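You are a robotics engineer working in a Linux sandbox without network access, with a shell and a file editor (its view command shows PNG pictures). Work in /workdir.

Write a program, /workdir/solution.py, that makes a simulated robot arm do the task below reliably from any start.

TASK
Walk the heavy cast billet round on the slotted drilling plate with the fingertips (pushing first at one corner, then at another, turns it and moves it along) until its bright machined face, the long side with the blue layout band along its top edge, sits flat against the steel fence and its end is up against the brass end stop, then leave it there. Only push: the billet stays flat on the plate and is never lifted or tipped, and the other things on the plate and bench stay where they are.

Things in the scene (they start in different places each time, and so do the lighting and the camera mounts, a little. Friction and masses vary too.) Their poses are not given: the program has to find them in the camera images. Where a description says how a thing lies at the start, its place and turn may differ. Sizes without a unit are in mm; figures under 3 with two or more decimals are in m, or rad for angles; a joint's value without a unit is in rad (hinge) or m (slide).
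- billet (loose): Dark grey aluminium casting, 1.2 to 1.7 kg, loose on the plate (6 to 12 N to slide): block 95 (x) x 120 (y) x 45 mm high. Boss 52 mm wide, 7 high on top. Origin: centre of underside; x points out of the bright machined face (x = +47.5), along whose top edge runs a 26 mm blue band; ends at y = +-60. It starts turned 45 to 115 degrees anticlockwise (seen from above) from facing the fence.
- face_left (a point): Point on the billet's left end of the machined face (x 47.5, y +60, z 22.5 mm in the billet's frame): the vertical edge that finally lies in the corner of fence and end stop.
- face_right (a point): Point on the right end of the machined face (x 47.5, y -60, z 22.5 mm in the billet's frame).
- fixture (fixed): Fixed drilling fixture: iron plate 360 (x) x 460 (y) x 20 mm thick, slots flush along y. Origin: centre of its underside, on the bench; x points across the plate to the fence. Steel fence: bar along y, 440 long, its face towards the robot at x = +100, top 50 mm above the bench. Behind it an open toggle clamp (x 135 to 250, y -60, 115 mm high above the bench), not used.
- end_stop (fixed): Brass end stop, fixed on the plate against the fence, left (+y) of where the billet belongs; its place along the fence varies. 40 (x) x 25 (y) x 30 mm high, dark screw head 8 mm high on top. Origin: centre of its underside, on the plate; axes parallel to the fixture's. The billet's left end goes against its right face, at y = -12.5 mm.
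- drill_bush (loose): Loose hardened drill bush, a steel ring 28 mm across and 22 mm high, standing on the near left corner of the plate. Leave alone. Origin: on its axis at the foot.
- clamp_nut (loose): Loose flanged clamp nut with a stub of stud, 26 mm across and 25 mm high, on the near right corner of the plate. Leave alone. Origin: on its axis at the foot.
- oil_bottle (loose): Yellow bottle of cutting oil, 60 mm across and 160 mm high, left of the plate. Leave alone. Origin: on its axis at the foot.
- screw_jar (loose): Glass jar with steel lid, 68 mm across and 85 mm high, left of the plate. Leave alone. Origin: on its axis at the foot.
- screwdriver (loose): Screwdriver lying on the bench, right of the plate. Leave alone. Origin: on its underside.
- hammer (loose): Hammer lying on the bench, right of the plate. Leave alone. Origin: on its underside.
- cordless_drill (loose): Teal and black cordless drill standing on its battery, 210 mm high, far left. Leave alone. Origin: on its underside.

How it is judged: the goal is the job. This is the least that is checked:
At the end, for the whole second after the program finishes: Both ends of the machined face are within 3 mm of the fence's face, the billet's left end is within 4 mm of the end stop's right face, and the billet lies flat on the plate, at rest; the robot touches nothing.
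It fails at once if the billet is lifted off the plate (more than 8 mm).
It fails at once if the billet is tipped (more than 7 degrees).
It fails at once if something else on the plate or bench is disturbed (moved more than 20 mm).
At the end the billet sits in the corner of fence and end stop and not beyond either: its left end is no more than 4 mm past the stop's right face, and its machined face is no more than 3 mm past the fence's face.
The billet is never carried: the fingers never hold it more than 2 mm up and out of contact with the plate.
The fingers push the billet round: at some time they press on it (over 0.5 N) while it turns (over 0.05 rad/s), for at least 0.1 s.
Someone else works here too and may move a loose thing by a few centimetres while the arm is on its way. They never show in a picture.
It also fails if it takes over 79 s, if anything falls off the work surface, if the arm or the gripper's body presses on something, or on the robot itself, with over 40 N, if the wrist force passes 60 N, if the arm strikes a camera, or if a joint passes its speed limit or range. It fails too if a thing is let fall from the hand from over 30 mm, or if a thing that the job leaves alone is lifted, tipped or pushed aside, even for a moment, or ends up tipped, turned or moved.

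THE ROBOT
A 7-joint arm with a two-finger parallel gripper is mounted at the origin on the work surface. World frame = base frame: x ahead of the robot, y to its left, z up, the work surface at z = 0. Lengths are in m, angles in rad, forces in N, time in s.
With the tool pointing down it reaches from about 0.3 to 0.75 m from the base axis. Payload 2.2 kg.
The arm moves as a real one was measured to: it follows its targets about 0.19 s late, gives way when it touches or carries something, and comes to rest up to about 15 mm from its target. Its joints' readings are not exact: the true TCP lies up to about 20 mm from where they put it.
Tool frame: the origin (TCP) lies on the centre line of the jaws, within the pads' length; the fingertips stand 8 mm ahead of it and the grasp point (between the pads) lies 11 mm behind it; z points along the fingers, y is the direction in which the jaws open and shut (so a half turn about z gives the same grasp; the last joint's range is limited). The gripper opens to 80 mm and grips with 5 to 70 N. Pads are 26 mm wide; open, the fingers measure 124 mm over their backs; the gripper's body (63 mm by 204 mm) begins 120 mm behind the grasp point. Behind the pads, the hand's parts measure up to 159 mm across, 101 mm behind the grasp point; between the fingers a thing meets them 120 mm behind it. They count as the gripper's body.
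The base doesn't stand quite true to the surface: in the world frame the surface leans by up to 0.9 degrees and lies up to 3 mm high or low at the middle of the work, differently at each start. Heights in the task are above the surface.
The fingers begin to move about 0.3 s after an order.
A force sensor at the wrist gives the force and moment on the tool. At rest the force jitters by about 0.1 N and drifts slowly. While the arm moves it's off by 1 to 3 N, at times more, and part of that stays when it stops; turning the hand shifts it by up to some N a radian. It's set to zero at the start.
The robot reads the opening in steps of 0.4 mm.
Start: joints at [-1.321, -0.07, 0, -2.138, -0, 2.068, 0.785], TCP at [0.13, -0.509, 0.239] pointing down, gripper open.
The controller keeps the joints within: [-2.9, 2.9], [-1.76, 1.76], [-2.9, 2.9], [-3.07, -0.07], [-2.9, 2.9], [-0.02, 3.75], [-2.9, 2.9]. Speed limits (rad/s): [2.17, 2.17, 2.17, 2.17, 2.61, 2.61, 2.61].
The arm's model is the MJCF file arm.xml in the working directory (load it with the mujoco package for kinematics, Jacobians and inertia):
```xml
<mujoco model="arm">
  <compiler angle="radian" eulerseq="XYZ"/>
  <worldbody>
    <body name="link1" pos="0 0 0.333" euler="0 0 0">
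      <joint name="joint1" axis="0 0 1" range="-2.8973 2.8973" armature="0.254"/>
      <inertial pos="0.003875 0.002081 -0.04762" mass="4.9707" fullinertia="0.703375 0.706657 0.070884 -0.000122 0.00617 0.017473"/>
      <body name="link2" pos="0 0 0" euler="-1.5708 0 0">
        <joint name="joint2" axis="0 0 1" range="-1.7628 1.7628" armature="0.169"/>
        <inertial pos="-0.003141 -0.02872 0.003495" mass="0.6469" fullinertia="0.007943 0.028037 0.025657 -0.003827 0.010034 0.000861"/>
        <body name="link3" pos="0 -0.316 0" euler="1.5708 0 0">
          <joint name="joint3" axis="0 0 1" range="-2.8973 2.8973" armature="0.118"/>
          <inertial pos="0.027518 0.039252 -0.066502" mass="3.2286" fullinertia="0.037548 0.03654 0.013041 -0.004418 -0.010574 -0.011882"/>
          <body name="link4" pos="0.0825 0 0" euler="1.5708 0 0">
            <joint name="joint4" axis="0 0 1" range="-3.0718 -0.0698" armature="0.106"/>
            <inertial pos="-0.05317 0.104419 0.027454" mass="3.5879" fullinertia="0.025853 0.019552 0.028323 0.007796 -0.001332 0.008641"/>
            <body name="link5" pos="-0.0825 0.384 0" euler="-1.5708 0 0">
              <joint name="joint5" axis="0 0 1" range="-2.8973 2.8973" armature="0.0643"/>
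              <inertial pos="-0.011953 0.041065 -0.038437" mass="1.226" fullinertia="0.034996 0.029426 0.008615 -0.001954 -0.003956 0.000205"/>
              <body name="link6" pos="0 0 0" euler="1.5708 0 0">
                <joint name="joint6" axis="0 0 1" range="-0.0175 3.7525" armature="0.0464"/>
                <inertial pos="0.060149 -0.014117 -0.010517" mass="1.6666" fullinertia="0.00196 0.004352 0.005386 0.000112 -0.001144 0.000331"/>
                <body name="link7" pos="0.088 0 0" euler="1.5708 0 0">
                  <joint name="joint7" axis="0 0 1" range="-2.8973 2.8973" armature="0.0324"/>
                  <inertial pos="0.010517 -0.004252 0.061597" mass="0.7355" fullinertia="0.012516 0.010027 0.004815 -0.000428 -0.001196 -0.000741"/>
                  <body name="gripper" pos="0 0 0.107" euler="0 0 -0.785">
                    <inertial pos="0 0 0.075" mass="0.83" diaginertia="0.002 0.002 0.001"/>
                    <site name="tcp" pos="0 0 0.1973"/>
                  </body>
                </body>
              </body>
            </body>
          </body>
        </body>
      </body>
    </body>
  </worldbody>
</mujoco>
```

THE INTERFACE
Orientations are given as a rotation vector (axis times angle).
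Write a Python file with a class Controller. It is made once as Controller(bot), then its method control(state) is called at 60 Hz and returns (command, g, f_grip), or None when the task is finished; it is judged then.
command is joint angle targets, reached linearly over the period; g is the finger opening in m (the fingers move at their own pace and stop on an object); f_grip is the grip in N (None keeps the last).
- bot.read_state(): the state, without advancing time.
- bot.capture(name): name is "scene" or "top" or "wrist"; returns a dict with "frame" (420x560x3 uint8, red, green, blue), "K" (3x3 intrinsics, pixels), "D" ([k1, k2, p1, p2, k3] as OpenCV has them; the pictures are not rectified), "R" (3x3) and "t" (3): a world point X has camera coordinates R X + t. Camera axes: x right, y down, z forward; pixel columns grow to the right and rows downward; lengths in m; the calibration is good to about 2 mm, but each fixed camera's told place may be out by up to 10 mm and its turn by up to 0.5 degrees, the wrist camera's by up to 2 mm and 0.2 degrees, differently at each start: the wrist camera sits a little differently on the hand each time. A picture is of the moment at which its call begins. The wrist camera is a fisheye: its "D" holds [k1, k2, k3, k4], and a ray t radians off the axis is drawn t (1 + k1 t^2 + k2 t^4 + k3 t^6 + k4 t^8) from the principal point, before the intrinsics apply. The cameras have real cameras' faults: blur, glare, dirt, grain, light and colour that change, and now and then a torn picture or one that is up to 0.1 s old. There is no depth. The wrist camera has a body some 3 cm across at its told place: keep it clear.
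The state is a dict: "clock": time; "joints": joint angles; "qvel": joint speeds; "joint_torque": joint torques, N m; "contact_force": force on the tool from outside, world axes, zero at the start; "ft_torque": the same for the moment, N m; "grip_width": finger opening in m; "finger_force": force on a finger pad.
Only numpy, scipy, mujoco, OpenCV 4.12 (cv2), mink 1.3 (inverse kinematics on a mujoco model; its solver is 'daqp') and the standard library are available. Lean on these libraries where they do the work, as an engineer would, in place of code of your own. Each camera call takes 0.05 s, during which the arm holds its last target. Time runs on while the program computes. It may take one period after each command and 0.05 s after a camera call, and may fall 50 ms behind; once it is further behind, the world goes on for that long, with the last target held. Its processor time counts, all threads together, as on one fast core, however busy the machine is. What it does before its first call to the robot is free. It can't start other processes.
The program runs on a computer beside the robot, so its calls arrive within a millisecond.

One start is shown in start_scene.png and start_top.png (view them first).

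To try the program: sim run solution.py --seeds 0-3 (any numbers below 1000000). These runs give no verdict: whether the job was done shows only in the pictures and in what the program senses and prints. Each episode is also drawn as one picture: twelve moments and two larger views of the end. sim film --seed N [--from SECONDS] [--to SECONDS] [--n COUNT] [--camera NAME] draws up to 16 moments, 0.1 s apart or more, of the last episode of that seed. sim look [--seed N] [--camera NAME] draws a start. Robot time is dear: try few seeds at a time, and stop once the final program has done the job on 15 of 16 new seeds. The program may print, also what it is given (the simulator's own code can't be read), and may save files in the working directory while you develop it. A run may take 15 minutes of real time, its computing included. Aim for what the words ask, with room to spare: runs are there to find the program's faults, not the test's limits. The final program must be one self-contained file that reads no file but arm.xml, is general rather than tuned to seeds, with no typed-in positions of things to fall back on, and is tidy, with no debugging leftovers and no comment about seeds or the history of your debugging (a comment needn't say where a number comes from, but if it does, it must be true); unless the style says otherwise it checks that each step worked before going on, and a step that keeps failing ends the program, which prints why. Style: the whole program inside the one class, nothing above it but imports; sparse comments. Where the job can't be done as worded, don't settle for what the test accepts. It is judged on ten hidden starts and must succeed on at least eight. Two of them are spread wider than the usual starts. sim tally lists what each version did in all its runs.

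View /workdir/start_scene.png

View /workdir/start_top.png

```bash
cd /workdir; ls -la; sim --help; nproc; python -V; pip list 2>/dev/null
```

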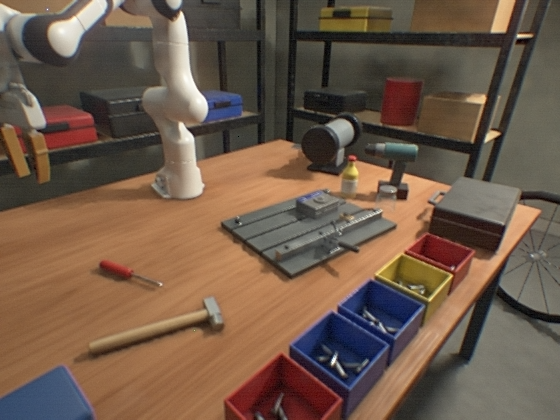

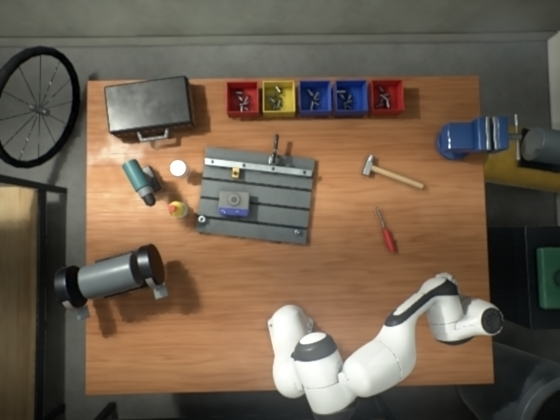

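```text
total 620
drwxr-xr-x  3 agent agent   4096 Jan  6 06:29 .
drwxr-xr-x 23 root  root    4096 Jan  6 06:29 ..
-rw-r--r--  1 agent agent   2538 Jan  1  1970 arm.xml
drwxr-xr-x  2 agent agent   4096 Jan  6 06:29 pics
-rw-r--r--  1 agent agent 350440 Jan  1  1970 start_scene.png
-rw-r--r--  1 agent agent 264509 Jan  1  1970 start_top.png
usage: sim [-h] {run,look,film,tally} ...

positional arguments:
  {run,look,film,tally}

options:
  -h, --help            show this help message and exit
4
Python 3.13.15
```

```bash
cd /workdir; for c in run look film tally; do sim $c --help; done; ls pics; python -c "
import cv2
a=cv2.imread('start_top.png');print(a.shape)
cv2.imwrite('/tmp/a.png',cv2.resize(a[120:260,160:340],None,fx=6,fy=6,interpolation=cv2.INTER_CUBIC))
a=cv2.imread('start_scene.png');print(a.shape)
cv2.imwrite('/tmp/b.png',cv2.resize(a[150:290,210:410],None,fx=6,fy=6,interpolation=cv2.INTER_CUBIC))
import mink, mujoco, scipy; print(mujoco.__version__, scipy.__version__)
import matplotlib"
```

View /tmp/a.png

View /tmp/b.png

```text
usage: sim run [-h] [--seeds SEEDS] [--film] program

positional arguments:
  program

options:
  -h, --help     show this help message and exit
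  --seeds SEEDS
  --film
usage: sim look [-h] [--seed SEED] [--camera CAMERA]

options:
  -h, --help       show this help message and exit
  --seed SEED
  --camera CAMERA
usage: sim film [-h] [--seed SEED] [--from START] [--to STOP] [--n N]
                [--camera CAMERA]

options:
  -h, --help       show this help message and exit
  --seed SEED
  --from START
  --to STOP
  --n N
  --camera CAMERA
usage: sim tally [-h] [program]

positional arguments:
  program

options:
  -h, --help  show this help message and exit
(420, 560, 3)
(420, 560, 3)
3.10.0 1.16.1
Traceback (most recent call last):
  File "<string>", line 8, in <module>
    import matplotlib
ModuleNotFoundError: No module named 'matplotlib'
```

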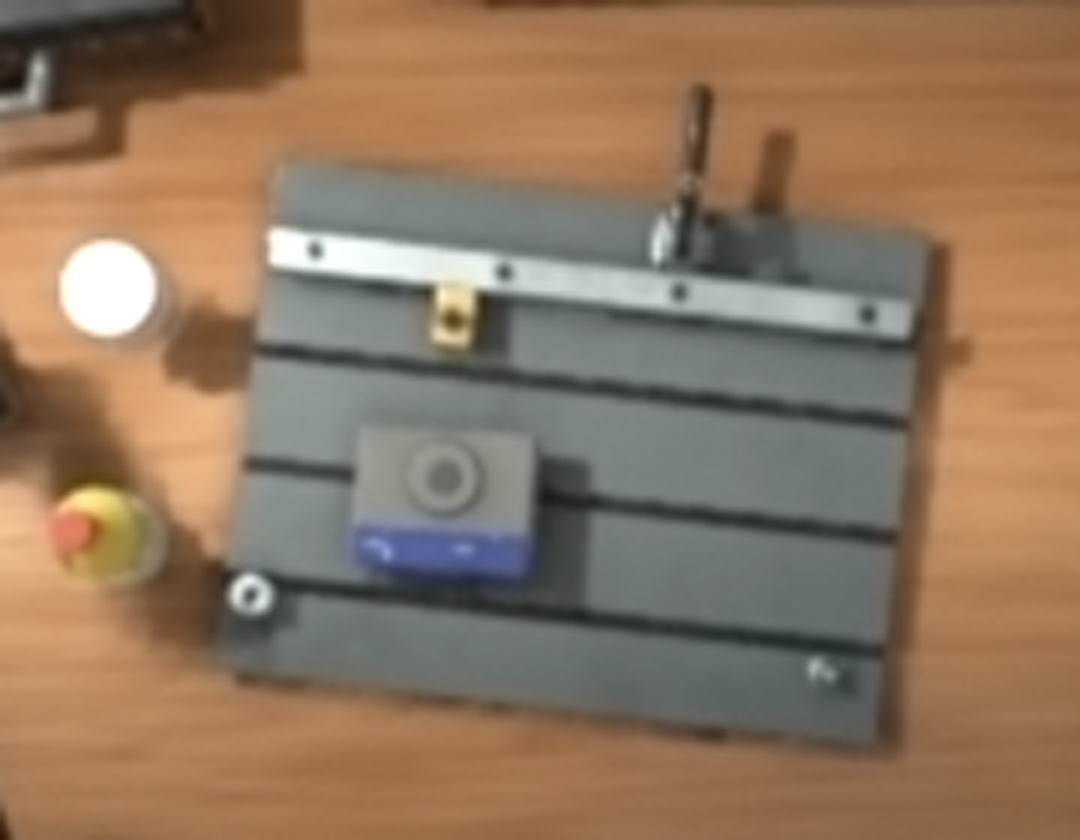

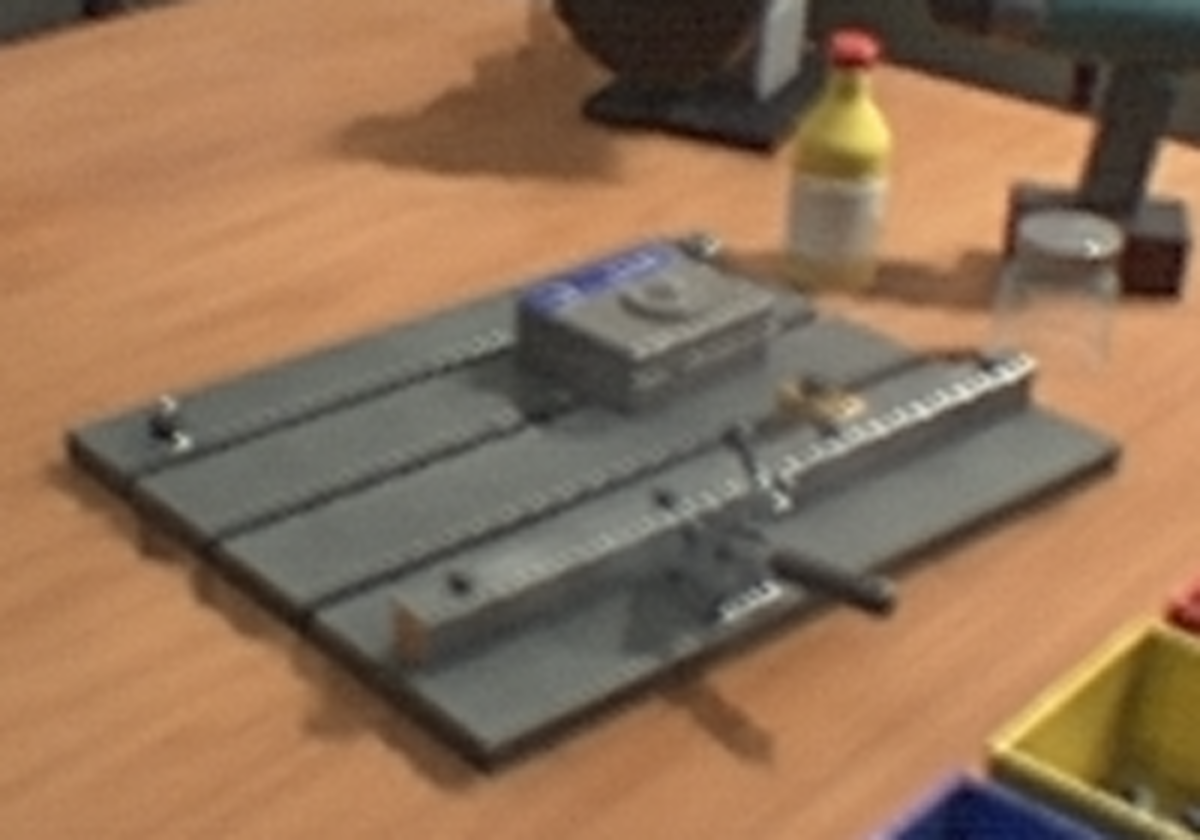

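```bash
cd /workdir; for s in 0 1 2 3 4 5 6 7 8 9 10 11; do sim look --seed $s --camera top; done; sim look --seed 0 --camera wrist; ls pics
```

```text
picture: /workdir/pics/look_1.png
picture: /workdir/pics/look_2.png
picture: /workdir/pics/look_3.png
picture: /workdir/pics/look_4.png
picture: /workdir/pics/look_5.png
picture: /workdir/pics/look_6.png
picture: /workdir/pics/look_7.png
picture: /workdir/pics/look_8.png
picture: /workdir/pics/look_9.png
picture: /workdir/pics/look_10.png
picture: /workdir/pics/look_11.png
picture: /workdir/pics/look_12.png
picture: /workdir/pics/look_13.png
look_1.png
look_10.png
look_11.png
look_12.png
look_13.png
look_2.png
look_3.png
look_4.png
look_5.png
look_6.png
look_7.png
look_8.png
look_9.png
```

```bash
cd /workdir; python -c "
import cv2,numpy as np
ims=[cv2.imread(f'pics/look_{i}.png') for i in range(1,13)]
print(ims[0].shape)
ims=[cv2.resize(a[90:290,120:380],None,fx=2,fy=2,interpolation=cv2.INTER_CUBIC) for a in ims]
cv2.imwrite('/tmp/a.png',np.vstack([np.hstack(ims[i:i+3]) for i in range(0,12,3)]))"
```

View /tmp/a.png

View /workdir/pics/look_13.png

```text
(420, 560, 3)
```

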